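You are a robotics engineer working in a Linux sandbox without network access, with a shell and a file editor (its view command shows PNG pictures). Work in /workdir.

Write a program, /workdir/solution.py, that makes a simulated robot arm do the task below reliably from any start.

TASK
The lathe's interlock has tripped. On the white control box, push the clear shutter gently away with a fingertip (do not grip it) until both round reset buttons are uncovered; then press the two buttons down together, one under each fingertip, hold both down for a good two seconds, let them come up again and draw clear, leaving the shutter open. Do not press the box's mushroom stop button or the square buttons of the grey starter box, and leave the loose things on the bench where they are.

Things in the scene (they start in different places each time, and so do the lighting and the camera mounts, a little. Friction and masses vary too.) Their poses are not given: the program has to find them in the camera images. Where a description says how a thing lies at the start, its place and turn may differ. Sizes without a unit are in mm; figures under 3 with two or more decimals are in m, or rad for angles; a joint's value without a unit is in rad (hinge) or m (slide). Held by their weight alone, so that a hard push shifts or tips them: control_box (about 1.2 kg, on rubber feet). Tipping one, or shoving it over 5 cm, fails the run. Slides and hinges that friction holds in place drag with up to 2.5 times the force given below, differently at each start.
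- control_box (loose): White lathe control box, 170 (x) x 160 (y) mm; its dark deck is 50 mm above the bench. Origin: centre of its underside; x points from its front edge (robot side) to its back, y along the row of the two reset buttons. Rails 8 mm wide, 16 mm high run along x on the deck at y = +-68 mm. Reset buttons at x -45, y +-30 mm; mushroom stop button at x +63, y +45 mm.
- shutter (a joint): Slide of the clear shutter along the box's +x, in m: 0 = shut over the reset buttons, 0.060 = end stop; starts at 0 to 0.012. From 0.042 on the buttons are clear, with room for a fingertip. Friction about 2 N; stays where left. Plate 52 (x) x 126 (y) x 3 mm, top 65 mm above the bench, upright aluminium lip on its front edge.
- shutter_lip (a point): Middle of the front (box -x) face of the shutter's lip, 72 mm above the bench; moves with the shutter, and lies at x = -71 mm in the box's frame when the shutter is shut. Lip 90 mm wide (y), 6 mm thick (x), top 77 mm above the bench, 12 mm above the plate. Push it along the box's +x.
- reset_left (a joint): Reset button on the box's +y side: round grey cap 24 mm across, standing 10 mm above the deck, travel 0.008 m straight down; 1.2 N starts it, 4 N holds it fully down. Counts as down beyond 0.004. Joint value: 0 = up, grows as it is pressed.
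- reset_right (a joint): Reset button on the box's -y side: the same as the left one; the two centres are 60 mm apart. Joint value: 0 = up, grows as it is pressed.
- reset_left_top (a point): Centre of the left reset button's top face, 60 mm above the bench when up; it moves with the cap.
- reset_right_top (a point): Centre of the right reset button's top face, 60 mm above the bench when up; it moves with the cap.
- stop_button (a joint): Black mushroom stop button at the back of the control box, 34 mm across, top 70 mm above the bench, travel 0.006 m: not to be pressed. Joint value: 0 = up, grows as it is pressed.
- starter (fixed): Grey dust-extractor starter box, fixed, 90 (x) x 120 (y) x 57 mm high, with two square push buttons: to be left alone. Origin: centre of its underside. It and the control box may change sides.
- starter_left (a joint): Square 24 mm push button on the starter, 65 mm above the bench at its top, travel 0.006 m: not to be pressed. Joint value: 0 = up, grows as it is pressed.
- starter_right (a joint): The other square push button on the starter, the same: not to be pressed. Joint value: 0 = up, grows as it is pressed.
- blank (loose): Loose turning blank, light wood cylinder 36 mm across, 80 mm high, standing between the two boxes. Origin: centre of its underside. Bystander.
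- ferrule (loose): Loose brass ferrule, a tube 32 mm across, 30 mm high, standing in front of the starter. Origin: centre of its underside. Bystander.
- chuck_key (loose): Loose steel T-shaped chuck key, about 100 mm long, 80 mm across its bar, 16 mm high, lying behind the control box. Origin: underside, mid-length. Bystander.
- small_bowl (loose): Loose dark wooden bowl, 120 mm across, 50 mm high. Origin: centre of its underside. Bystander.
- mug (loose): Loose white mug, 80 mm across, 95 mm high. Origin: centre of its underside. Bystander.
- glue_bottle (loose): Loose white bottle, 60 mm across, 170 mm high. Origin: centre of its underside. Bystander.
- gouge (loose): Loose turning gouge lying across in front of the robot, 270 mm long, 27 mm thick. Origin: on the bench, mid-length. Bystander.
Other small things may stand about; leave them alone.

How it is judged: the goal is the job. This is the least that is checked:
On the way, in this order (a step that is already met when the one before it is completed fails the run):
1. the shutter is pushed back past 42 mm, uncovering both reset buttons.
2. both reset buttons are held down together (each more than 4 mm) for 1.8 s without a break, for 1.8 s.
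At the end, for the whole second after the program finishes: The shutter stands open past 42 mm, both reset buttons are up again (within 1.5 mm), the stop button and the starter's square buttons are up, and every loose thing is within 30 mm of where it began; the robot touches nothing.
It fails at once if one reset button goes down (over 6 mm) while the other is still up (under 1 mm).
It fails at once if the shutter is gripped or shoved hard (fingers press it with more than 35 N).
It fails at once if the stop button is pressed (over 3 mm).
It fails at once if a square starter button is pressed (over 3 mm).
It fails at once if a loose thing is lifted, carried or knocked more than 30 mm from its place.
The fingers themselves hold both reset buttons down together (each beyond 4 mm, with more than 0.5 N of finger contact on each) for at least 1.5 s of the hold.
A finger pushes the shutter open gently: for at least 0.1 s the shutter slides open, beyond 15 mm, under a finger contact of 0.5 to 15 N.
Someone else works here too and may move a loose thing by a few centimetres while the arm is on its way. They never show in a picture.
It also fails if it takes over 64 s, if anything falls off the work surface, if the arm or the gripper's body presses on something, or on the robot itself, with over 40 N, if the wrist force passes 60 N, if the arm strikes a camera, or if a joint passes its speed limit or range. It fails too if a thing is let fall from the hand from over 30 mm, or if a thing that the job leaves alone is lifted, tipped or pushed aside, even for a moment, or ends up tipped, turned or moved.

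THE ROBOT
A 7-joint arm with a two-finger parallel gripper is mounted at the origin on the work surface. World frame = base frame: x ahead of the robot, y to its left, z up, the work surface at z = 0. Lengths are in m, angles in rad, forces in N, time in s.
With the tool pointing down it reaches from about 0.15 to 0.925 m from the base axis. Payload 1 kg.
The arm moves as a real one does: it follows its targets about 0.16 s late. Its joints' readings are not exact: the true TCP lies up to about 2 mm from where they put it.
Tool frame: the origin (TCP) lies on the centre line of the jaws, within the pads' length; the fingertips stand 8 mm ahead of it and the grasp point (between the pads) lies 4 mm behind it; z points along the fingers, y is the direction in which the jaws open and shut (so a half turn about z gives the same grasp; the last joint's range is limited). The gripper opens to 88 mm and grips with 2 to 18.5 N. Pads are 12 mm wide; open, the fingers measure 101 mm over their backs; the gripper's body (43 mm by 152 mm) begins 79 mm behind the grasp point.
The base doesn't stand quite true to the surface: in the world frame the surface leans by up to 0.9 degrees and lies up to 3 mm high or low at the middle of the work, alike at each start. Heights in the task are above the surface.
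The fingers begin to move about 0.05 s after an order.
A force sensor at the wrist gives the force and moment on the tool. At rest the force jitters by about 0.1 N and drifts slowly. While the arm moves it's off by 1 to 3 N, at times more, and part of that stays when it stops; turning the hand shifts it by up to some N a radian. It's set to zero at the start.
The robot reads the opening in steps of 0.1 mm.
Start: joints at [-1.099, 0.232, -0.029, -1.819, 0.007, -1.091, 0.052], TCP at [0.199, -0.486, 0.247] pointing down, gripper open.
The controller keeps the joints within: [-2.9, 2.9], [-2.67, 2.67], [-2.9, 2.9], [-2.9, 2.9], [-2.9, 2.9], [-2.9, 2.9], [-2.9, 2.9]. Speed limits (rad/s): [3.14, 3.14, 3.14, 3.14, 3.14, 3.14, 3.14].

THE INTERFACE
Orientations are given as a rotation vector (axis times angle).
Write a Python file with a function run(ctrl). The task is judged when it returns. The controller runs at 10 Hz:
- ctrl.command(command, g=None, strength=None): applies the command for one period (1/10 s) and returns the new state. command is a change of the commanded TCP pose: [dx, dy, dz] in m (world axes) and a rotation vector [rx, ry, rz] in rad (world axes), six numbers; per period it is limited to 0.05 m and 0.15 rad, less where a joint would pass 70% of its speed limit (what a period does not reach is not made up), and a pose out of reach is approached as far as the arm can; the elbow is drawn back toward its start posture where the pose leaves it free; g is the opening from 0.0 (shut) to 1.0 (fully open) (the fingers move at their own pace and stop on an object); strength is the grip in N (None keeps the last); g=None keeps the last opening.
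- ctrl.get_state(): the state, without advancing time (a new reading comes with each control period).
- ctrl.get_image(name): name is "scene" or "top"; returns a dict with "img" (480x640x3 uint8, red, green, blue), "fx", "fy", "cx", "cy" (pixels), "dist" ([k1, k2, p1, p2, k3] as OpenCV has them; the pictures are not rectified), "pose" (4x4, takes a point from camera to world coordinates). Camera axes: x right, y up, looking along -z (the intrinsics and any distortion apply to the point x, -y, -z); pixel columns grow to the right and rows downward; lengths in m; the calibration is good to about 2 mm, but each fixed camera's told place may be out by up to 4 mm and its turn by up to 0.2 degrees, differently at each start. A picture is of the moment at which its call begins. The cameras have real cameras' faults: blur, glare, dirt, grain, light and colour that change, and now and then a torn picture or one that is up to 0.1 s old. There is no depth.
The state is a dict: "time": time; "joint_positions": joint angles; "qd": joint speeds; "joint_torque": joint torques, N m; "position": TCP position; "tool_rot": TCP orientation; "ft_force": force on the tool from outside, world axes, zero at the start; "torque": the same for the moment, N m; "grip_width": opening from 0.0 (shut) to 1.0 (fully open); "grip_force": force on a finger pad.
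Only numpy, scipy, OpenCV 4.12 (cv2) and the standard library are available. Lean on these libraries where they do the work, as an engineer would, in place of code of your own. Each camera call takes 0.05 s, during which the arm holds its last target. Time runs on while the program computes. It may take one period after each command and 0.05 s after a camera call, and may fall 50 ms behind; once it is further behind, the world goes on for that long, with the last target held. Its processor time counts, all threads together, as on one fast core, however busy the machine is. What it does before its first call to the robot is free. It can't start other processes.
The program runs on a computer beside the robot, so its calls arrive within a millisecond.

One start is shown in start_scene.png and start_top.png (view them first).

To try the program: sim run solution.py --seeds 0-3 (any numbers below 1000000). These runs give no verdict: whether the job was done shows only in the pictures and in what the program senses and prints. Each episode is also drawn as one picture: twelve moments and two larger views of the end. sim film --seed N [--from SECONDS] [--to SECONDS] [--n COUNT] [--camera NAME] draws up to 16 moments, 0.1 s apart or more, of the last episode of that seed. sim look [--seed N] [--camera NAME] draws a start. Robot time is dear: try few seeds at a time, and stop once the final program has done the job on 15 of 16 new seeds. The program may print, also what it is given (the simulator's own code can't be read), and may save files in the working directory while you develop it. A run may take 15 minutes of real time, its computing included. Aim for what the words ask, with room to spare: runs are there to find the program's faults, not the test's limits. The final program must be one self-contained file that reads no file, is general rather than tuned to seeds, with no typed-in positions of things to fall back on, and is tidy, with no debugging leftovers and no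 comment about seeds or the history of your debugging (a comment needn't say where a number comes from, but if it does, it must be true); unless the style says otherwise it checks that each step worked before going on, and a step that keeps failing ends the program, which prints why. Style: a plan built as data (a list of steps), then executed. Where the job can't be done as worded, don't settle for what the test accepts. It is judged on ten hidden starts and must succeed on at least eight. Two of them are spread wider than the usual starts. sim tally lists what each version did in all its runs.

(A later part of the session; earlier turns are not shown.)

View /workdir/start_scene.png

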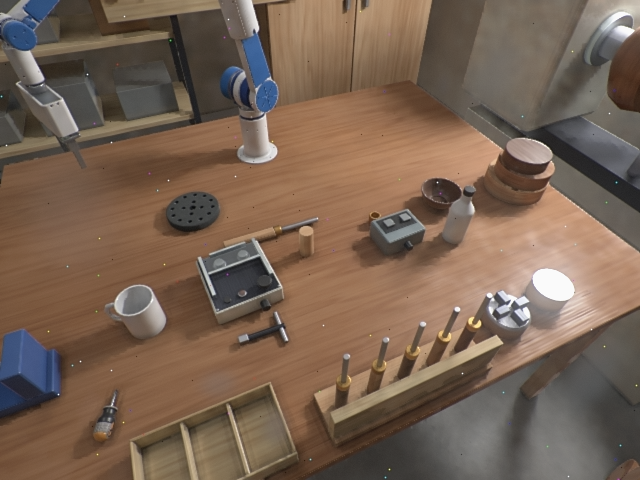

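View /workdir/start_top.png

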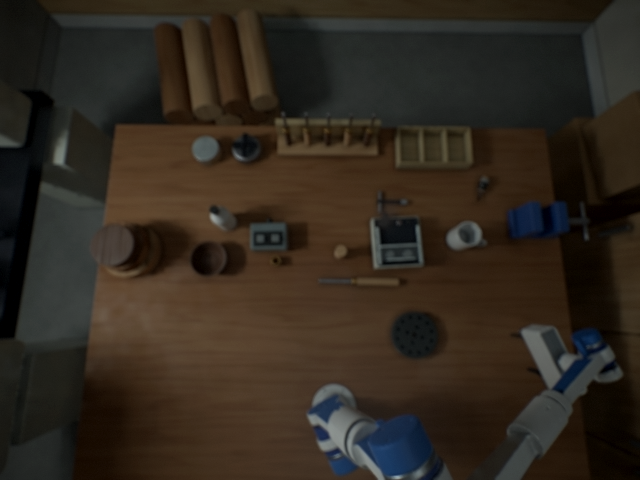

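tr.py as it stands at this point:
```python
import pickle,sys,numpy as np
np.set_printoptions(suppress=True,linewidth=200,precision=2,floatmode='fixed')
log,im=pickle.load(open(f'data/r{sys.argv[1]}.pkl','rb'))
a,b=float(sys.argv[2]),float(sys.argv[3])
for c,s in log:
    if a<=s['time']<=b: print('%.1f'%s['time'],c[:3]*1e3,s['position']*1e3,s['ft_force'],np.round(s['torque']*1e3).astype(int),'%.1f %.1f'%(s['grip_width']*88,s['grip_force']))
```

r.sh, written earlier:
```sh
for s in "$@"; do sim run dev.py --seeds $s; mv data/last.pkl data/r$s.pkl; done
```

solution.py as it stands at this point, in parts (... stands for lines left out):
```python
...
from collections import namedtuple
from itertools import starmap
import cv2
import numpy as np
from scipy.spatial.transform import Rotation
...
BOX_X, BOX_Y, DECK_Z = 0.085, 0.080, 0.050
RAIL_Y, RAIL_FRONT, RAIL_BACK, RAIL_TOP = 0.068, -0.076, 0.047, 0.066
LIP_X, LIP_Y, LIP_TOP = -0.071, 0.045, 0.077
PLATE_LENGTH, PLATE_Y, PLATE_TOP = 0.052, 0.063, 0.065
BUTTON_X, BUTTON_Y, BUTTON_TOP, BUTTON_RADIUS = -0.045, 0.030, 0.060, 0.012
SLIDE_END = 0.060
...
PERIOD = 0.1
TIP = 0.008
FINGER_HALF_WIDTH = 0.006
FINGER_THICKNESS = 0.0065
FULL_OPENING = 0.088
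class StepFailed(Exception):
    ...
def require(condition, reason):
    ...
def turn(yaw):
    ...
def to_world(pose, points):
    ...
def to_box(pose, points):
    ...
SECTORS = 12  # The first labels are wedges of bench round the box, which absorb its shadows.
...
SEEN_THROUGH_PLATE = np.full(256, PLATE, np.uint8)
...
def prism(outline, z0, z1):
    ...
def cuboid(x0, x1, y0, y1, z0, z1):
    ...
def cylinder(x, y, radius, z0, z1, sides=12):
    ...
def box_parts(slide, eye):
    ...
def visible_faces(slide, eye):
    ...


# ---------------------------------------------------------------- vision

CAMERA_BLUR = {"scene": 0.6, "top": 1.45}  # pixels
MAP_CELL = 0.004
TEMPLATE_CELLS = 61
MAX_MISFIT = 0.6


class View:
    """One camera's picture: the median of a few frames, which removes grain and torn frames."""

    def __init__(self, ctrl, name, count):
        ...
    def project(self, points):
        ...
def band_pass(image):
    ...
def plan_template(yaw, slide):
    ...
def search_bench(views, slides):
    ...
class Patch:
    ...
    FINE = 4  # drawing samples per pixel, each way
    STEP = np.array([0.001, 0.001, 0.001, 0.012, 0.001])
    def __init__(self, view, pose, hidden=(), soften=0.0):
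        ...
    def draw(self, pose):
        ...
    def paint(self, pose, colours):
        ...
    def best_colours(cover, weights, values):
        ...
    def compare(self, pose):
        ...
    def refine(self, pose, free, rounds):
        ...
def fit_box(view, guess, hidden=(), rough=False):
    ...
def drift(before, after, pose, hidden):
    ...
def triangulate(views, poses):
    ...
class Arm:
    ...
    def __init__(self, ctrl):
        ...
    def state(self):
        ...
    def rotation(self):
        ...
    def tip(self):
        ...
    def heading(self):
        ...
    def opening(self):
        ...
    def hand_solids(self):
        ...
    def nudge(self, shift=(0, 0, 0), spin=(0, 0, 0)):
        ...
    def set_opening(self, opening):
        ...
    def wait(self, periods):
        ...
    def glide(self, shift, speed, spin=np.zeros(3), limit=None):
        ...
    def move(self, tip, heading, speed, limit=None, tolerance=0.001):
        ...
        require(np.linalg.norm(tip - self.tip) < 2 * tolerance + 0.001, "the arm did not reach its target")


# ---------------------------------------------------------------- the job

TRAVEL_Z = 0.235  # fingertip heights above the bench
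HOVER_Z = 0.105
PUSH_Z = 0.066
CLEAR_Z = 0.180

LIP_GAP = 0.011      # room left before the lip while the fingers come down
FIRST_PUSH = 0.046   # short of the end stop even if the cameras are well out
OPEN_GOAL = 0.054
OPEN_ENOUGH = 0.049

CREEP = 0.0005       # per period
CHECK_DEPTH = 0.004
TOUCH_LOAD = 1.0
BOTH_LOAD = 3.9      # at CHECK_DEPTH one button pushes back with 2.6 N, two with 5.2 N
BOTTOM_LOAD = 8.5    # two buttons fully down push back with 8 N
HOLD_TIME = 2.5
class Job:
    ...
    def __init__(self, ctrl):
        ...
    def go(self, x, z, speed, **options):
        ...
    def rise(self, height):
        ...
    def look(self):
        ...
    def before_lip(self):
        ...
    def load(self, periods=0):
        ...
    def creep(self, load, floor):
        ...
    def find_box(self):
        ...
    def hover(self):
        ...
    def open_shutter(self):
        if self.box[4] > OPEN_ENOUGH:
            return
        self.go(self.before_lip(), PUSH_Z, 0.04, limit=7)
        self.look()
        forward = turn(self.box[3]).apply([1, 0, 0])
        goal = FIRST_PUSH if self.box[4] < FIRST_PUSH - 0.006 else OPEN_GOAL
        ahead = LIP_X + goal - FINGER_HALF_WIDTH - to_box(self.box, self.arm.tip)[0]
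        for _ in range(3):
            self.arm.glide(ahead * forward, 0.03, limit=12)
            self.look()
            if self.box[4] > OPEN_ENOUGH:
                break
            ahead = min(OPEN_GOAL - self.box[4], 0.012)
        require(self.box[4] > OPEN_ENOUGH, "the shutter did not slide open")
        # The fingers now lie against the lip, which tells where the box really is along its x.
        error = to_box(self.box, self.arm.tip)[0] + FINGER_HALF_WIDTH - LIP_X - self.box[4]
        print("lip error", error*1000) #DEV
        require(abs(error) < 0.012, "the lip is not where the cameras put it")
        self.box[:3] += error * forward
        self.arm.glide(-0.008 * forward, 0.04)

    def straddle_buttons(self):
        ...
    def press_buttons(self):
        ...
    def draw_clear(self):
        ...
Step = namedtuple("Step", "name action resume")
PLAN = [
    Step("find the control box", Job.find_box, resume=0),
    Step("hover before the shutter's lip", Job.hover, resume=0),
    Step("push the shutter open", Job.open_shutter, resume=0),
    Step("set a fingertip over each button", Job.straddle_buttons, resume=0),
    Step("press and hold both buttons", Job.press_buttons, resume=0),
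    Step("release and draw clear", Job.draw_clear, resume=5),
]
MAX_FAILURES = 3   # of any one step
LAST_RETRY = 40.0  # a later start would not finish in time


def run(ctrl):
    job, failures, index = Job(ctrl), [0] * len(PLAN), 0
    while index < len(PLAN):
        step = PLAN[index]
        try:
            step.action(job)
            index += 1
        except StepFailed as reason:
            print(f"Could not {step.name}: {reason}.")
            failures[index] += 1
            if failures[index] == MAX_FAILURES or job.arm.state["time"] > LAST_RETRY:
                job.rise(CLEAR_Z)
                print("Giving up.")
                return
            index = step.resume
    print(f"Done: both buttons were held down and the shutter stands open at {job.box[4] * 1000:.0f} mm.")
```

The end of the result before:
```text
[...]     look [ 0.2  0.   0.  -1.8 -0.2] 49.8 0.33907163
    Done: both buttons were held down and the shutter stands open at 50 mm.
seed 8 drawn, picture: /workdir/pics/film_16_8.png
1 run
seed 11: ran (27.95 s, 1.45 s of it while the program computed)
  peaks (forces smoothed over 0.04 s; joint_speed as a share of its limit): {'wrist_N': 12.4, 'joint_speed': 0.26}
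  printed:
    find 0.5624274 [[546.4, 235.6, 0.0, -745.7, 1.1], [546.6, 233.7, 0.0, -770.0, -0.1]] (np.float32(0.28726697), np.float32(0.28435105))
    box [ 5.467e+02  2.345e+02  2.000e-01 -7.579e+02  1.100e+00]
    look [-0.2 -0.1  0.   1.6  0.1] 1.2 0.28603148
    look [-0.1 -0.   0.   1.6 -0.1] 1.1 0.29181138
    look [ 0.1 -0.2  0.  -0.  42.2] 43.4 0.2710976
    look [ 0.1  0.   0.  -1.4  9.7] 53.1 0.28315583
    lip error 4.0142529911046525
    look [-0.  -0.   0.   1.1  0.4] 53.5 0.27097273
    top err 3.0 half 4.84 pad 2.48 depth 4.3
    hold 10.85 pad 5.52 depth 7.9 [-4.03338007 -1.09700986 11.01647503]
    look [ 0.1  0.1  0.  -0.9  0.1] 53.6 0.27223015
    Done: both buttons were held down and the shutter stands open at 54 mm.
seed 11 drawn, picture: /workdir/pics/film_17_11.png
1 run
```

```bash
cd /workdir; bash r.sh 20 21 22 23 24 25 | grep -v -e drawn -e '1 run' -e peaks_ ; cat > diff.py <<'E'
import pickle,sys,numpy as np,cv2
o=[]
for s in sys.argv[1:]:
    log,im=pickle.load(open(f'data/r{s}.pkl','rb'));sc=[r['img'] for n,_,r in im if n=='scene']
    a,b=[np.median(x,0).mean(2) for x in(sc[:3],sc[-3:])];b*=np.median(a)/np.median(b)
    c=np.dstack([a,a,b]).clip(0,255).astype(np.uint8);cv2.putText(c,s,(5,25),0,.8,(0,255,0),2);o.append(c)
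while len(o)%3:o.append(o[0]*0)
cv2.imwrite('diff.png',np.vstack([np.hstack(o[i:i+3]) for i in range(0,len(o),3)]))
E
python3 diff.py 0 1 6 8 11 20 21 22 23 24 25
```

View /workdir/diff.png

```text
seed 20: ran (25.97 s, 1.23 s of it while the program computed)
  peaks (forces smoothed over 0.04 s; joint_speed as a share of its limit): {'wrist_N': 13.01, 'joint_speed': 0.15}
  printed:
    find 0.6343441 [[537.7, -301.8, 0.0, -363.8, 2.9], [537.0, -303.0, 0.0, -372.3, 0.2]] (np.float32(0.2546401), np.float32(0.15114379))
    box [ 5.373e+02 -3.023e+02 -1.000e-01 -3.681e+02  2.900e+00]
    look [ 0.4  0.8  0.   0.2 -0. ] 2.9 0.24385148
    look [ 0.  -0.   0.   0.5 -0.3] 2.6 0.25350252
    look [-0.   0.1  0.  -0.3 49.5] 52.1 0.24907474
    lip error -5.239134952449382
    look [-0.   0.2  0.  -0.   0.1] 52.3 0.24823593
    top err -3.6 half 5.03 pad 2.62 depth 4.7
    hold 11.84 pad 5.92 depth 7.8 [-4.08833076  2.86815377 11.98077067]
    look [ 0.2  0.1  0.  -0.3 -0.1] 52.2 0.23240957
    Done: both buttons were held down and the shutter stands open at 52 mm.
seed 21: ran (28.57 s, 1.48 s of it while the program computed)
  peaks (forces smoothed over 0.04 s; joint_speed as a share of its limit): {'wrist_N': 13.12, 'joint_speed': 0.26}
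  printed:
    find 0.5094118 [[545.3, 235.7, 0.0, -733.5, 0.1], [554.8, 235.3, 0.0, -732.9, -0.6]] (np.float32(0.4397186), np.float32(0.18599683))
    box [ 5.510e+02  2.339e+02  1.900e+00 -7.332e+02  1.000e-01]
    look [-0.1 -0.   0.  -0.6 -0.1] 0.0 0.47713292
    look [-0.1 -0.1  0.   0.8  0.1] 0.1 0.4608307
    look [-0.1  0.2  0.  -1.  43.8] 43.9 0.4140215
    look [0.1 0.2 0.  3.3 9.7] 53.7 0.4033429
    lip error 3.2341981478573243
    look [-0.1 -0.2  0.  -0.6 -0.1] 53.5 0.4175088
    top err 1.4 half 5.12 pad 2.56 depth 4.7
    hold 11.63 pad 5.87 depth 8.2 [-4.36841257 -1.32803781 11.79300003]
    look [0.1 0.5 0.  4.9 0.5] 54.0 0.44577768
    Done: both buttons were held down and the shutter stands open at 54 mm.
seed 22: ran (28.22 s, 1.62 s of it while the program computed)
  peaks (forces smoothed over 0.04 s; joint_speed as a share of its limit): {'wrist_N': 12.6, 'joint_speed': 0.14}
  printed:
    find 0.6049833 [[514.5, -114.0, 0.0, 366.8, 1.6], [517.1, -117.5, 0.0, 351.8, -0.7]] (np.float32(0.3247324), np.float32(0.15619522))
    box [ 516.3 -115.7    0.9  359.3    1.6]
    look [-0.1 -0.1  0.  -0.4 -0. ] 1.6 0.3431978
    look [-0.1 -0.1  0.  -0.4 -0. ] 1.6 0.37093654
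    look [-0.2  0.1  0.   0.4 46.6] 48.2 0.31125277
    look [-0.   0.2  0.  -1.4  5.2] 53.4 0.29593563
    lip error -1.1905782469063473
    look [-0.  -0.1  0.   1.   0.2] 53.7 0.30138993
    top err -2.6 half 4.86 pad 2.57 depth 4.7
    hold 11.99 pad 5.99 depth 8.1 [-2.79816623  1.7360697  12.14655118]
    look [ 0.3 -0.   0.   0.  -0.3] 53.4 0.29684523
    Done: both buttons were held down and the shutter stands open at 53 mm.
seed 23: ran (28.12 s, 2.02 s of it while the program computed)
  peaks (forces smoothed over 0.04 s; joint_speed as a share of its limit): {'wrist_N': 13.04, 'joint_speed': 0.2}
  printed:
    find 0.5884725 [[558.0, 149.7, 0.0, -11.2, 5.9], [562.7, 144.4, 0.0, -19.9, 4.8]] (np.float32(0.2737034), np.float32(0.14588325))
    box [561.3 146.2   1.5 -15.5   5.9]
    look [ 0.1  0.2  0.  -1.1 -0.1] 5.7 0.29054484
    look [-0.   0.1  0.  -1.   0. ] 5.8 0.31834415
    look [-0.2 -0.1  0.   3.4 41.9] 47.7 0.3035357
    look [-0.1  0.   0.   1.8  6.2] 53.9 0.29850665
    lip error -1.1183372667859446
    look [ 0.1  0.1  0.  -1.3 -0.1] 53.9 0.29987904
    top err 0.7 half 5.09 pad 2.46 depth 4.6
    hold 12.25 pad 5.86 depth 8.3 [-5.24762406  0.33688622 12.03599791]
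    look [-0.2  0.1  0.  -0.3  0.2] 54.0 0.23875663
    Done: both buttons were held down and the shutter stands open at 54 mm.
seed 24: ran (27.98 s, 1.48 s of it while the program computed)
  peaks (forces smoothed over 0.04 s; joint_speed as a share of its limit): {'wrist_N': 12.37, 'joint_speed': 0.14}
  printed:
    find 0.61262465 [[496.7, -271.2, 0.0, -8.8, 3.7], [490.7, -266.4, 0.0, -28.8, 2.6]] (np.float32(0.23272243), np.float32(0.1478538))
    box [ 492.7 -269.3   -1.8  -18.8    3.7]
    look [-0.1 -0.1  0.   0.1  0.1] 3.9 0.23191547
    look [ 0.1 -0.1  0.   0.2 -0.3] 3.6 0.25128067
    look [ 0.1  0.   0.  -1.3 43.8] 47.3 0.23998469
    look [-0.   0.   0.  -0.5  6.7] 54.0 0.25552508
    lip error -0.7769278604558144
    look [-0.1 -0.1  0.   1.8  0.2] 54.2 0.24856806
    top err -1.8 half 5.10 pad 2.55 depth 4.7
    hold 11.45 pad 5.81 depth 8.1 [-2.95279077  2.34074677 11.45404228]
    look [ 0.3  0.1  0.  -1.  -0.2] 54.0 0.22167696
    Done: both buttons were held down and the shutter stands open at 54 mm.
seed 25: ran (27.02 s, 1.43 s of it while the program computed)
  peaks (forces smoothed over 0.04 s; joint_speed as a share of its limit): {'wrist_N': 11.7, 'joint_speed': 0.21}
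  printed:
    find 0.6562934 [[579.8, 78.9, 0.0, -606.0, 5.7], [575.7, 82.0, 0.0, -618.3, 5.4]] (np.float32(0.23727629), np.float32(0.16686554))
    box [ 577.2   81.    -1.1 -612.2    5.7]
    look [ 0.   0.   0.  -0.1 -0. ] 5.7 0.2426632
    look [-0.  -0.   0.   0.1 -0. ] 5.7 0.24847272
    look [ 1.  -1.9  0.   4.6 37.1] 42.7 0.2593018
    look [-0.  -0.1  0.  -1.6 11. ] 53.7 0.275588
    lip error 2.171625452984216
    look [0.1 0.  0.  0.1 0.1] 53.8 0.2610003
    top err 2.9 half 5.15 pad 2.55 depth 4.7
    hold 10.42 pad 5.19 depth 8.1 [-4.03161967  0.09485528 10.46279866]
    look [ 0.1  0.2  0.  -1.9  0. ] 53.8 0.24256389
    Done: both buttons were held down and the shutter stands open at 54 mm.
```

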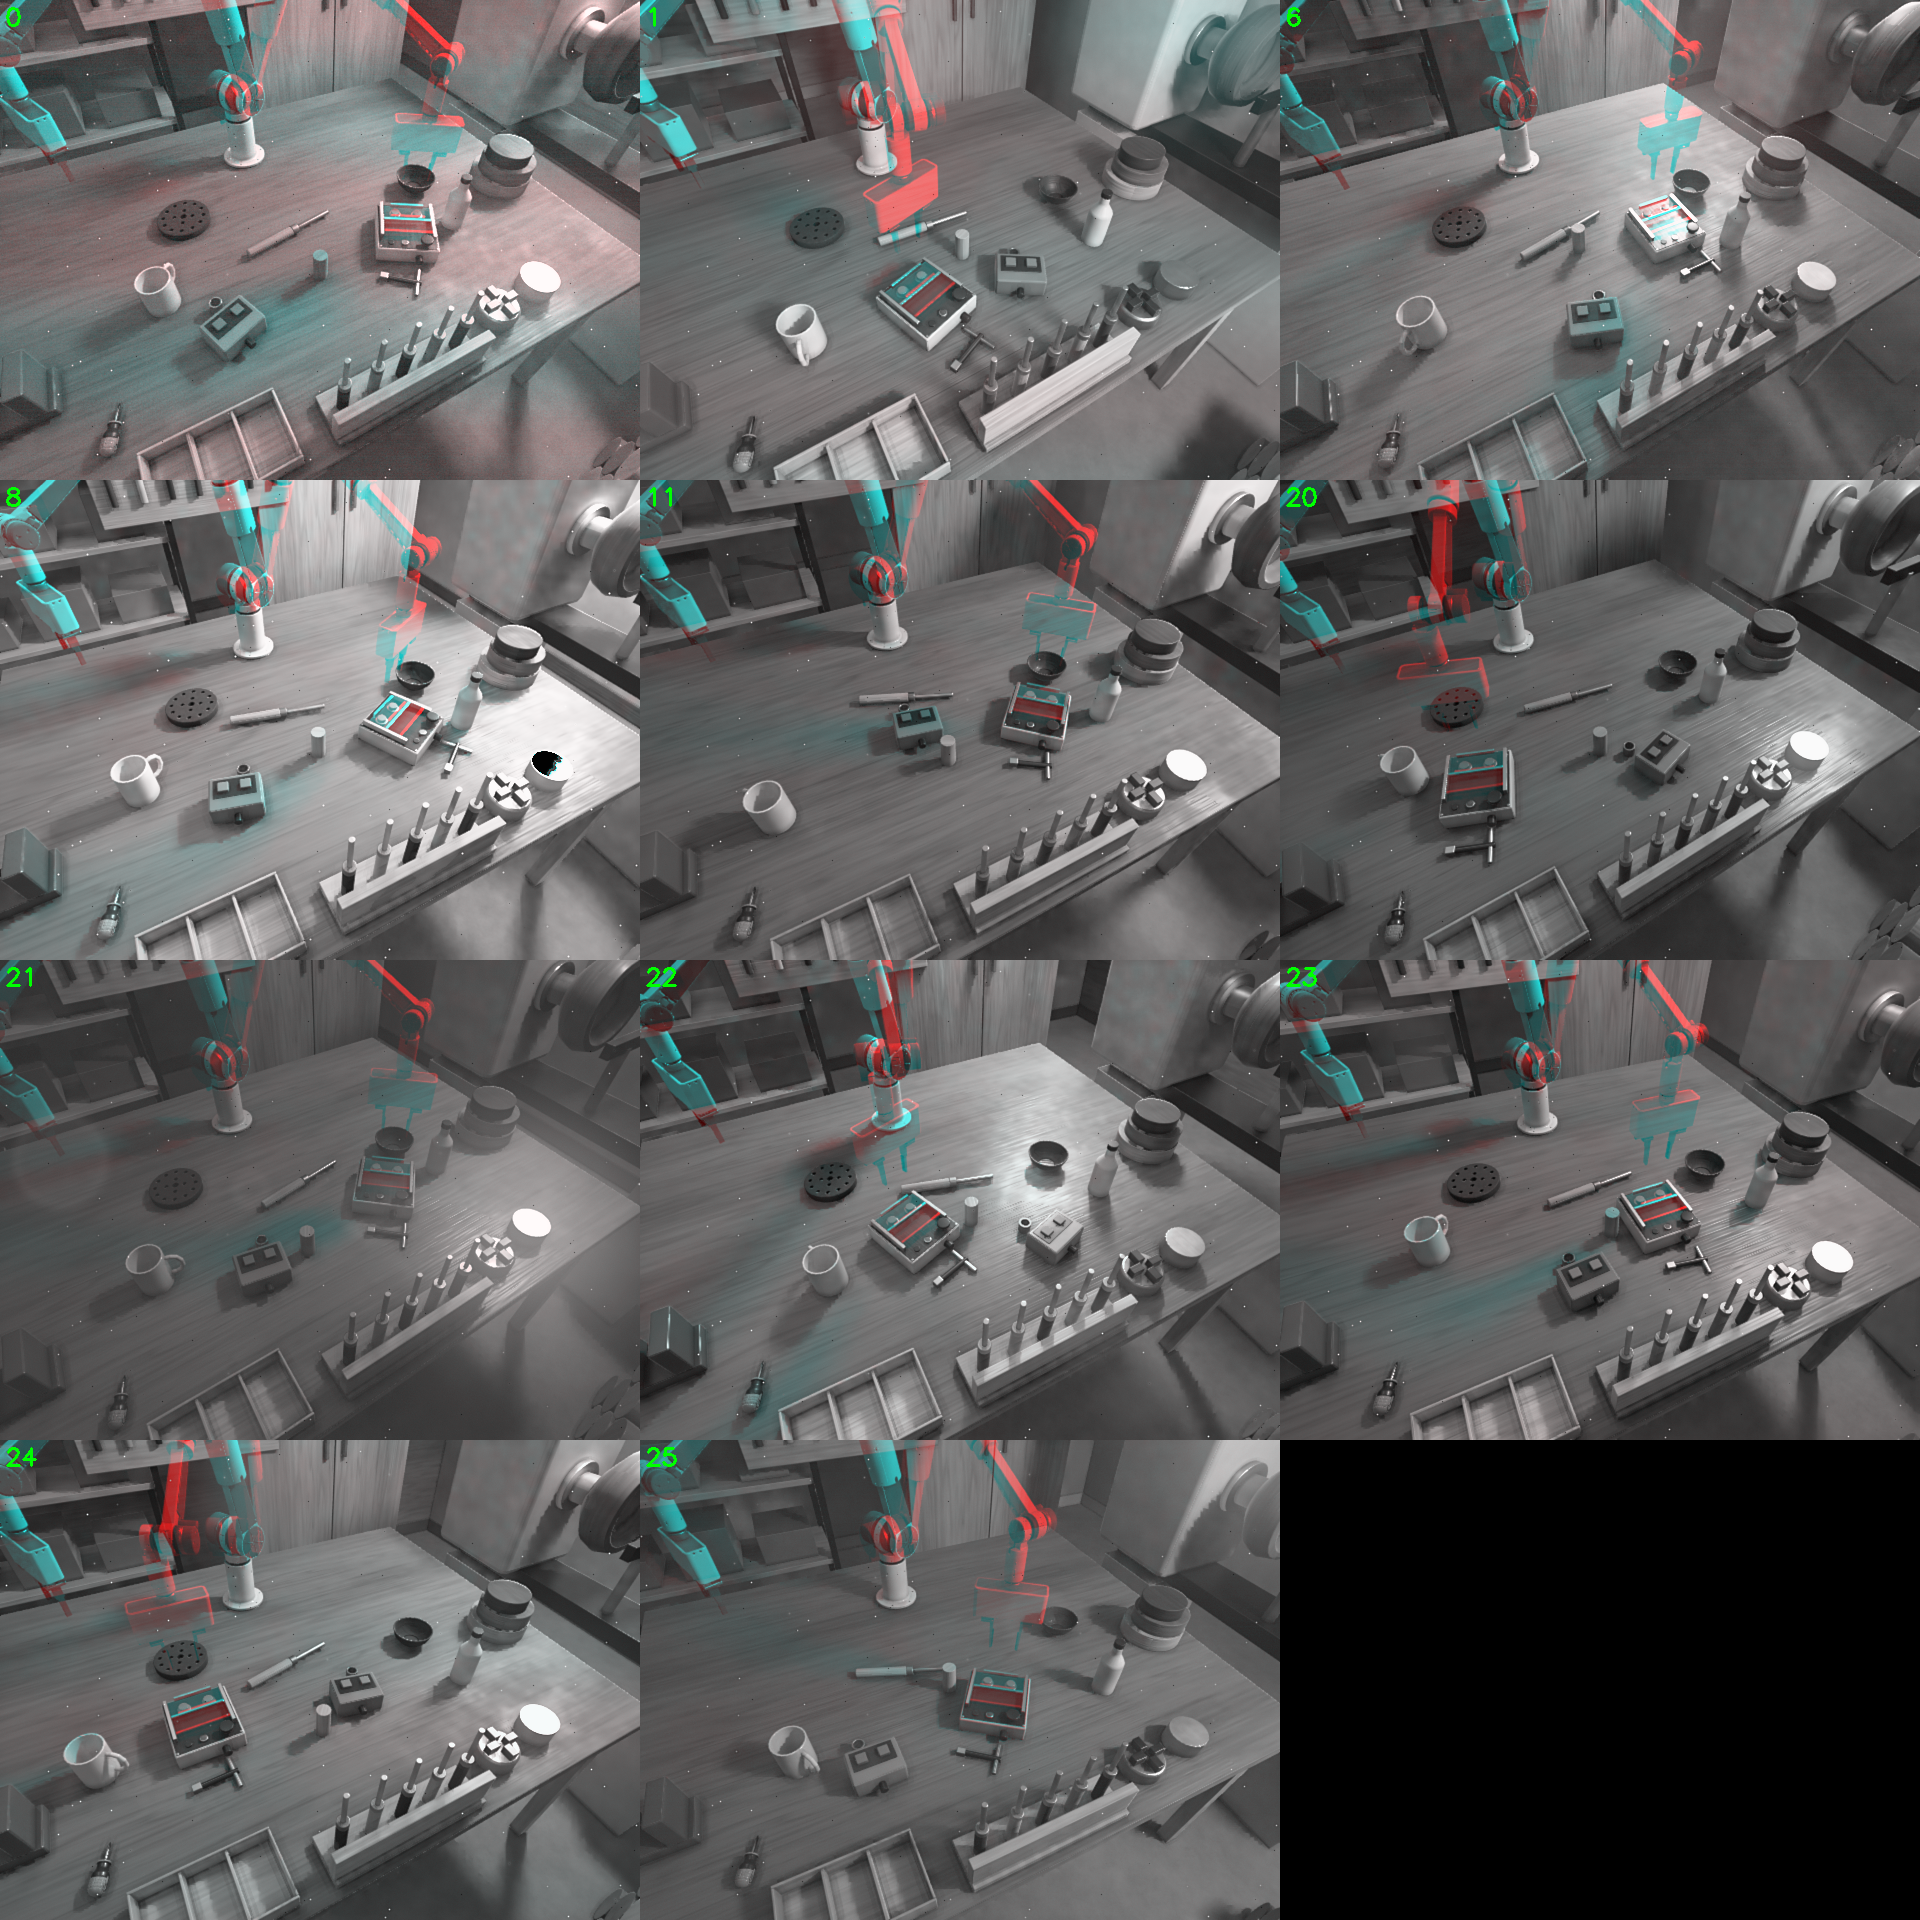

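```bash
cd /workdir; python3 tr.py 25 7.5 13.5; cat > pf.py <<'E'
import pickle,sys,numpy as np
for s in sys.argv[1:]:
    log,im=pickle.load(open(f'data/r{s}.pkl','rb'))
    g=np.array([2*st['grip_force'] for c,st in log if st['grip_width']<.05 and st['grip_force']>0]);print(s,np.median(g).round(1),g.max().round(1))
E
python3 pf.py 0 1 6 8 11 20 21 22 23 24 25
```

```text
7.6 [-0.00 -0.00 -0.00] [509.63 128.17  72.82] [-0.06  0.23  0.49] [-21   0  -4] 0.5 0.0
7.7 [-0.00 -0.00 -0.00] [509.27 128.06  72.57] [-0.20  0.10 -0.03] [-25  -5 -18] 0.5 0.0
7.8 [-0.00 -0.00 -0.00] [509.05 127.98  72.43] [-0.07  0.23  0.32] [-4 10  2] 0.5 0.0
8.2 [ 0.18 -0.13  0.00] [509.97 128.29  72.84] [-0.01  0.09  0.48] [-16  -1 -14] 0.5 0.0
8.3 [ 0.53 -0.37  0.00] [510.20 128.19  72.87] [-0.02  0.07  0.57] [ 5 -4  5] 0.5 0.0
8.4 [ 0.84 -0.59  0.00] [510.73 127.93  72.88] [-0.12  0.18  0.04] [-10   2   4] 0.5 0.0
8.5 [ 1.13 -0.79  0.00] [511.50 127.47  72.89] [-0.29  0.17  0.09] [-12 -13  -4] 0.5 0.0
8.6 [ 1.38 -0.97  0.00] [512.44 126.76  72.89] [-0.19  0.45 -0.26] [-23   6  -8] 0.5 0.0
8.7 [ 1.61 -1.13  0.00] [513.66 125.87  72.89] [-0.05  0.47  0.86] [ 2 10 -7] 0.5 0.0
8.8 [ 1.81 -1.27  0.00] [515.09 125.01  72.89] [-0.42  0.28  0.46] [-8  4 -5] 0.5 0.0
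8.9 [ 1.99 -1.39  0.00] [516.68 124.28  72.89] [0.41 0.04 0.14] [-5 11 -5] 0.5 0.0
9.0 [ 2.13 -1.50  0.00] [518.51 123.24  72.89] [0.59 0.09 0.45] [ 3  9 13] 0.5 0.0
9.1 [ 2.24 -1.58  0.00] [520.61 121.59  72.89] [0.14 0.16 0.15] [ -4  -1 -19] 0.5 0.0
9.2 [ 2.33 -1.64  0.00] [521.35 121.06  72.76] [-4.24  1.67  3.62] [275 701 -23] 0.5 2.1
9.3 [ 2.39 -1.68  0.00] [523.63 119.45  72.74] [-3.89  2.18  3.01] [320 663 -23] 0.5 2.1
9.4 [ 2.42 -1.70  0.00] [526.55 117.40  72.74] [-3.42  2.51  2.97] [385 651 -10] 0.5 2.1
9.5 [ 2.42 -1.70  0.00] [529.39 115.40  72.75] [-3.76  2.35  2.97] [436 604 -14] 0.5 2.1
9.6 [ 2.39 -1.68  0.00] [532.08 113.50  72.76] [-4.12  2.96  1.58] [460 580 -16] 0.5 2.1
9.7 [ 2.33 -1.64  0.00] [534.64 111.70  72.77] [-3.61  3.22  2.02] [515 549 -15] 0.5 2.1
9.8 [ 2.24 -1.58  0.00] [537.08 109.98  72.77] [-3.36  3.24  1.42] [558 522 -16] 0.5 2.1
9.9 [ 2.13 -1.50  0.00] [539.41 108.34  72.78] [-3.37  3.55  0.89] [587 493  -9] 0.5 2.1
10.0 [ 1.99 -1.39  0.00] [541.61 106.79  72.79] [-2.82  3.63  0.93] [620 468  -4] 0.5 2.1
10.1 [ 1.81 -1.27  0.00] [543.67 105.33  72.80] [-3.11  4.06  0.91] [655 453 -10] 0.5 2.1
10.2 [ 1.61 -1.13  0.00] [545.56 104.00  72.80] [-2.27  3.87  0.33] [693 427   0] 0.5 2.1
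10.3 [ 1.38 -0.97  0.00] [547.27 102.79  72.81] [-2.52  4.74  0.54] [726 400 -14] 0.5 2.1
10.4 [ 1.13 -0.79  0.00] [548.76 101.74  72.82] [-1.97  4.61  0.28] [759 374  16] 0.5 2.1
10.5 [ 0.84 -0.59  0.00] [550.00 100.86  72.83] [-2.45  4.45  0.41] [782 354  23] 0.5 2.0
10.6 [ 0.53 -0.37  0.00] [550.80  99.73  72.81] [-2.96  3.51 -0.07] [678 381  10] 0.5 2.0
10.7 [ 0.18 -0.13  0.00] [551.36  98.73  72.80] [-2.83  3.61  0.39] [657 414  -1] 0.5 2.0
10.8 [ 0.00 -0.00  0.00] [551.68  98.41  72.81] [-2.74  3.67  0.33] [661 415  12] 0.5 2.0
10.9 [ 0.00 -0.00  0.00] [551.94  98.22  72.81] [-2.54  4.10  0.45] [691 395   5] 0.5 2.0
11.0 [ 0.00 -0.00  0.00] [552.14  98.07  72.82] [-2.37  4.33 -0.07] [721 370  19] 0.5 2.0
11.1 [ 0.00 -0.00  0.00] [552.16  98.05  72.82] [-2.34  4.17 -0.41] [700 379  11] 0.5 1.9
11.4 [ 0.68 -0.48  0.00] [552.16  98.07  72.83] [-1.89  3.28 -0.82] [554 289   6] 0.5 1.5
11.5 [ 1.71 -1.20  0.00] [552.19  98.07  72.81] [-3.25  3.19  0.78] [541 512  -6] 0.5 2.0
11.6 [ 2.22 -1.56  0.00] [552.95  97.57  72.80] [-3.89  2.78  1.35] [391 636  -9] 0.5 2.1
11.7 [ 2.22 -1.56  0.00] [554.85  96.26  72.79] [-3.30  1.61  1.54] [323 695 -22] 0.5 2.1
11.8 [ 1.71 -1.20  0.00] [557.18  94.65  72.79] [-4.03  2.23  1.41] [305 698  -9] 0.5 2.1
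11.9 [ 0.68 -0.48  0.00] [559.23  93.22  72.79] [-3.70  2.01  0.90] [280 694 -12] 0.5 2.1
12.0 [ 0.00 -0.00  0.00] [560.47  92.36  72.79] [-4.26  1.56  0.92] [288 704 -12] 0.5 2.0
12.1 [ 0.00 -0.00  0.00] [560.91  92.06  72.79] [-4.32  1.48  0.79] [260 697  -7] 0.5 2.0
12.2 [ 0.00 -0.00  0.00] [561.05  91.97  72.80] [-4.16  1.62  0.79] [273 688  -7] 0.5 2.0
12.3 [ 0.00 -0.00  0.00] [561.16  91.88  72.80] [-4.30  1.63  0.22] [297 659 -16] 0.5 2.0
12.7 [-1.70  1.19 -0.00] [561.34  91.76  72.83] [-3.01  1.21 -0.95] [218 522 -19] 0.5 1.5
12.8 [-3.15  2.21 -0.00] [561.36  91.86  72.81] [-1.70 -0.21  0.26] [-19 324  -5] 0.5 0.7
12.9 [-1.70  1.19 -0.00] [560.98  93.37  73.31] [-0.85 -0.23  0.27] [-21 -26  -8] 0.5 0.0
13.0 [-0.00  0.00 -0.00] [558.10  95.34  73.33] [-0.27 -0.46 -0.49] [18  4  1] 0.5 0.0
13.1 [-0.00  0.00 -0.00] [556.32  96.41  73.17] [-0.16 -0.04 -0.29] [9 0 5] 0.5 0.0
13.2 [-0.00  0.00 -0.00] [555.63  96.77  73.09] [-0.23  0.09  0.18] [12 -6 -4] 0.5 0.0
13.3 [-0.00  0.00 -0.00] [555.31  96.76  73.02] [-0.02  0.03  0.22] [ 2  5 -5] 0.5 0.0
13.4 [-1.28  0.70  1.44] [555.03  96.89  73.07] [ 0.04 -0.26  0.50] [-14  -8  14] 0.5 0.0
0 3.8 3.9
1 4.0 4.1
6 3.8 4.0
8 4.1 4.1
11 3.6 3.8
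20 3.0 3.1
21 2.5 2.6
22 4.6 4.8
23 2.6 2.7
24 4.9 4.9
25 4.1 4.2
```

```bash
cd /workdir; python3 - <<'E'
s=open('solution.py').read()
s=s.replace("PUSH_Z = 0.066","PUSH_Z = 0.068")
s=s.replace("OPEN_GOAL = 0.054\n","PUSH_SINK = 0.13     # sinking as it pushes, the fingertip drags the box down on to its feet\nOPEN_GOAL = 0.054\n")
s=s.replace("self.arm.glide(ahead * forward, 0.03, limit=12)","self.arm.glide(ahead * (forward - [0, 0, PUSH_SINK]), 0.03, limit=13)")
s=s.replace("MAX_MISFIT = 0.6","MAX_MISFIT = 0.7")
open('solution.py','w').write(s)
E
bash r.sh 25 24 | grep -v -e drawn -e '1 run'; python3 tr.py 25 8.8 13.5
sed 's/^def run(ctrl):/_d=ns["drift"];_n=[0]\ndef _f(*a):\n    _n[0]+=1\n    return 20 if _n[0] in (1,6) else _d(*a)\nns["drift"]=_f\ndef run(ctrl):/' dev.py > dev_fault.py; sim run dev_fault.py --seeds 2
```

```text
seed 25: ran (27.45 s, 1.75 s of it while the program computed)
  peaks (forces smoothed over 0.04 s; joint_speed as a share of its limit): {'wrist_N': 11.55, 'joint_speed': 0.21}
  printed:
    find 0.65665364 [[579.8, 78.9, 0.0, -606.0, 5.7], [575.9, 82.3, 0.0, -622.6, 5.3]] (np.float32(0.23727629), np.float32(0.16466355))
    box [ 577.2   81.1   -1.1 -614.3    5.7]
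    look [ 0.   0.   0.  -0.1 -0. ] 5.7 0.24488719
    look [ 0.  -0.   0.   0.2 -0.1] 5.6 0.24856931
    look [-0.2 -0.   0.   0.9 38.9] 44.5 0.26591343
    look [ 0.1  0.   0.  -1.2  9.1] 53.6 0.2609629
    lip error 2.3212401813660217
    look [-0.   0.1  0.  -0.1  0.3] 53.9 0.25856623
    top err 2.9 half 5.28 pad 2.54 depth 4.7
    hold 10.26 pad 5.13 depth 8.1 [-3.84747513 -0.19394557 10.42663207]
    look [ 0.   0.2  0.  -0.5  0.1] 54.0 0.24328977
    Done: both buttons were held down and the shutter stands open at 54 mm.
seed 24: ran (27.32 s, 1.43 s of it while the program computed)
  peaks (forces smoothed over 0.04 s; joint_speed as a share of its limit): {'wrist_N': 13.95, 'joint_speed': 0.14}
  printed:
    find 0.61262465 [[496.7, -271.2, 0.0, -8.8, 3.7], [490.7, -266.4, 0.0, -28.8, 2.6]] (np.float32(0.23272243), np.float32(0.1478538))
    box [ 492.7 -269.3   -1.8  -18.8    3.7]
    look [-0.1 -0.1  0.   0.1  0.1] 3.9 0.23191547
    look [ 0.1 -0.1  0.   0.2 -0.4] 3.5 0.24317718
    look [ 0.1  0.   0.  -2.  43.9] 47.4 0.24596071
    look [-0.   0.1  0.  -0.1  6.5] 53.9 0.2556966
    lip error -0.8296104834122076
    look [-0.2 -0.   0.   1.8  0.3] 54.2 0.23896861
    top err -1.6 half 4.92 pad 2.47 depth 4.7
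    hold 12.87 pad 6.41 depth 8.3 [-3.175289    2.91072625 12.87879751]
    look [ 0.3  0.1  0.  -1.  -0.2] 53.9 0.21964823
    Done: both buttons were held down and the shutter stands open at 54 mm.
8.9 [ 1.38 -0.97 -0.22] [512.59 127.07  74.53] [ 0.50 -0.29  0.11] [-12   0  -5] 0.5 0.0
9.0 [ 1.61 -1.13 -0.26] [513.80 126.17  74.33] [0.20 0.41 0.19] [8 7 2] 0.5 0.0
9.1 [ 1.81 -1.27 -0.29] [515.23 125.24  74.09] [ 0.35 -0.26  0.01] [-10   1  -7] 0.5 0.0
9.2 [ 1.98 -1.40 -0.31] [516.82 124.43  73.82] [-0.19 -0.09  0.23] [1 5 3] 0.5 0.0
9.3 [ 2.12 -1.50 -0.34] [518.60 123.51  73.51] [-0.33  0.34 -0.23] [-5  5  1] 0.5 0.0
9.4 [ 2.24 -1.58 -0.36] [520.67 121.94  73.19] [-0.05  0.08  0.34] [-13   5   9] 0.5 0.0
9.5 [ 2.32 -1.64 -0.37] [521.48 121.37  72.77] [-4.22  2.43  4.01] [283 680  -5] 0.5 2.1
9.6 [ 2.38 -1.68 -0.38] [523.75 119.86  72.39] [-4.08  2.40  3.55] [327 663 -15] 0.5 2.1
9.7 [ 2.41 -1.70 -0.38] [526.83 117.73  72.19] [-4.36  2.31  3.96] [386 651 -20] 0.5 2.1
9.8 [ 2.41 -1.70 -0.38] [529.74 115.70  71.88] [-3.72  2.41  3.55] [417 605 -20] 0.5 2.1
9.9 [ 2.38 -1.68 -0.38] [532.42 113.78  71.51] [-3.46  2.43  3.87] [458 571 -15] 0.5 2.1
10.0 [ 2.32 -1.64 -0.37] [534.94 111.94  71.11] [-3.48  2.91  4.04] [499 548 -12] 0.5 2.1
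10.1 [ 2.24 -1.58 -0.36] [537.32 110.17  70.72] [-3.38  3.27  3.97] [513 532  -5] 0.5 2.1
10.2 [ 2.12 -1.50 -0.34] [539.58 108.46  70.33] [-3.02  2.97  3.53] [526 518 -10] 0.5 2.1
10.3 [ 1.98 -1.40 -0.31] [541.72 106.82  69.96] [-3.20  3.85  3.87] [527 505  -4] 0.5 2.1
10.4 [ 1.81 -1.27 -0.29] [543.71 105.28  69.62] [-2.77  3.02  3.62] [544 498  20] 0.5 2.1
10.5 [ 1.61 -1.13 -0.26] [545.55 103.87  69.30] [-3.59  3.11  3.77] [537 498   1] 0.5 2.1
10.6 [ 1.38 -0.97 -0.22] [547.21 102.59  69.01] [-3.45  2.82  3.54] [533 481 -13] 0.5 2.1
10.7 [ 1.12 -0.79 -0.18] [548.65 101.49  68.77] [-3.56  3.12  3.41] [526 481  -1] 0.5 2.1
10.8 [ 0.84 -0.59 -0.13] [549.86 100.56  68.56] [-3.05  3.35  4.04] [526 498   4] 0.5 2.0
10.9 [ 0.52 -0.37 -0.08] [550.81  99.84  68.41] [-3.44  3.26  4.27] [520 494  11] 0.5 2.0
11.0 [ 0.18 -0.13 -0.03] [551.45  99.36  68.30] [-3.45  2.99  3.80] [491 495  -1] 0.5 2.0
11.1 [ 0.00 -0.00 -0.00] [551.88  99.04  68.26] [-3.08  3.17  3.21] [542 464   4] 0.5 2.0
11.2 [ 0.00 -0.00 -0.00] [552.18  98.82  68.27] [-2.70  3.41  3.49] [600 426   7] 0.5 2.0
11.3 [ 0.00 -0.00 -0.00] [552.35  98.69  68.27] [-2.78  4.06  3.14] [619 390  10] 0.5 2.0
11.4 [ 0.00 -0.00 -0.00] [552.36  98.68  68.27] [-2.35  4.01  3.31] [632 367  12] 0.5 1.9
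11.7 [ 0.81 -0.57 -0.13] [552.19  98.46  68.07] [-1.04  3.03  1.68] [481 234  -1] 0.5 1.3
11.8 [ 1.93 -1.36 -0.31] [552.19  98.43  68.01] [-3.34  3.24  3.54] [517 495 -14] 0.5 2.0
11.9 [ 2.30 -1.62 -0.37] [553.14  97.79  67.86] [-3.40  2.93  4.12] [366 608 -14] 0.5 2.1
12.0 [ 1.93 -1.36 -0.31] [555.18  96.42  67.50] [-4.25  2.23  3.62] [340 632   3] 0.5 2.1
12.1 [ 0.81 -0.57 -0.13] [557.37  94.95  67.17] [-4.10  2.02  3.39] [346 625 -34] 0.5 2.1
12.2 [ 0.00 -0.00 -0.00] [558.84  93.97  66.98] [-3.99  2.22  4.08] [314 629 -16] 0.5 2.0
12.3 [ 0.00 -0.00 -0.00] [559.42  93.57  66.94] [-4.08  1.98  3.49] [313 612  -2] 0.5 2.0
12.4 [ 0.00 -0.00 -0.00] [559.59  93.45  66.94] [-3.56  2.22  3.15] [324 619 -14] 0.5 2.0
12.5 [ 0.00 -0.00 -0.00] [559.72  93.35  66.95] [-3.88  2.25  3.39] [376 590  -2] 0.5 2.0
12.9 [-1.02  0.72 -0.00] [559.92  93.20  66.96] [-2.98  2.28  2.48] [383 477  -4] 0.5 1.7
13.0 [-2.25  1.58 -0.00] [559.92  93.22  66.98] [-2.22  1.22  1.20] [172 365   2] 0.5 1.2
13.1 [-2.25  1.58 -0.00] [559.47  93.38  66.57] [-0.18 -0.29 -0.15] [ -1 -10  -1] 0.5 0.0
13.2 [-1.02  0.72 -0.00] [556.79  94.86  66.41] [-0.12  0.62 -0.04] [ -3 -15  -4] 0.5 0.0
13.3 [-0.00  0.00 -0.00] [554.77  96.57  66.62] [0.08 0.34 0.09] [  1   8 -12] 0.5 0.0
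13.4 [-0.00  0.00 -0.00] [553.96  97.60  66.85] [-0.11 -0.13  0.27] [ 6  4 -6] 0.5 0.0
13.5 [-0.00  0.00 -0.00] [553.66  97.98  66.95] [-0.26  0.04  0.06] [ -6   8 -12] 0.5 0.0
seed 2: ran (39.14 s, 2.69 s of it while the program computed)
  peaks (forces smoothed over 0.04 s; joint_speed as a share of its limit): {'wrist_N': 12.58, 'joint_speed': 0.25}
  printed:
    find 0.684116 [[612.9, 134.3, 0.0, -457.0, 6.5], [622.1, 131.4, 0.0, -470.3, 5.4]] (np.float32(0.18523633), np.float32(0.13710892))
    box [ 618.3  131.5    2.3 -463.7    6.5]
    Could not hover before the shutter's lip: the control box has been moved.
    find 0.68330365 [[612.8, 134.2, 0.0, -456.8, 6.5], [621.7, 130.6, 0.0, -471.9, 5.5]] (np.float32(0.19090518), np.float32(0.13771775))
    box [ 618.2  131.1    2.3 -464.3    6.5]
    look [0.  0.1 0.  0.5 0. ] 6.5 0.18651976
    look [-0.  -0.   0.  -0.9 -0.2] 6.3 0.19714764
    look [ 0.   0.1  0.   0.3 42.9] 49.3 0.2116026
    lip error -2.4072435834882957
    look [0.  0.  0.  0.9 0.1] 49.3 0.20551457
    top err 0.4 half 5.04 pad 2.51 depth 4.7
    hold 11.37 pad 5.68 depth 8.2 [-4.35254707 -0.38949912 11.48682682]
    Could not release and draw clear: the control box has been moved.
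    look [-0.   0.   0.  -0.6  0.2] 49.5 0.17741111
    Done: both buttons were held down and the shutter stands open at 49 mm.
seed 2 drawn, picture: /workdir/pics/film_26_2.png
1 run
```

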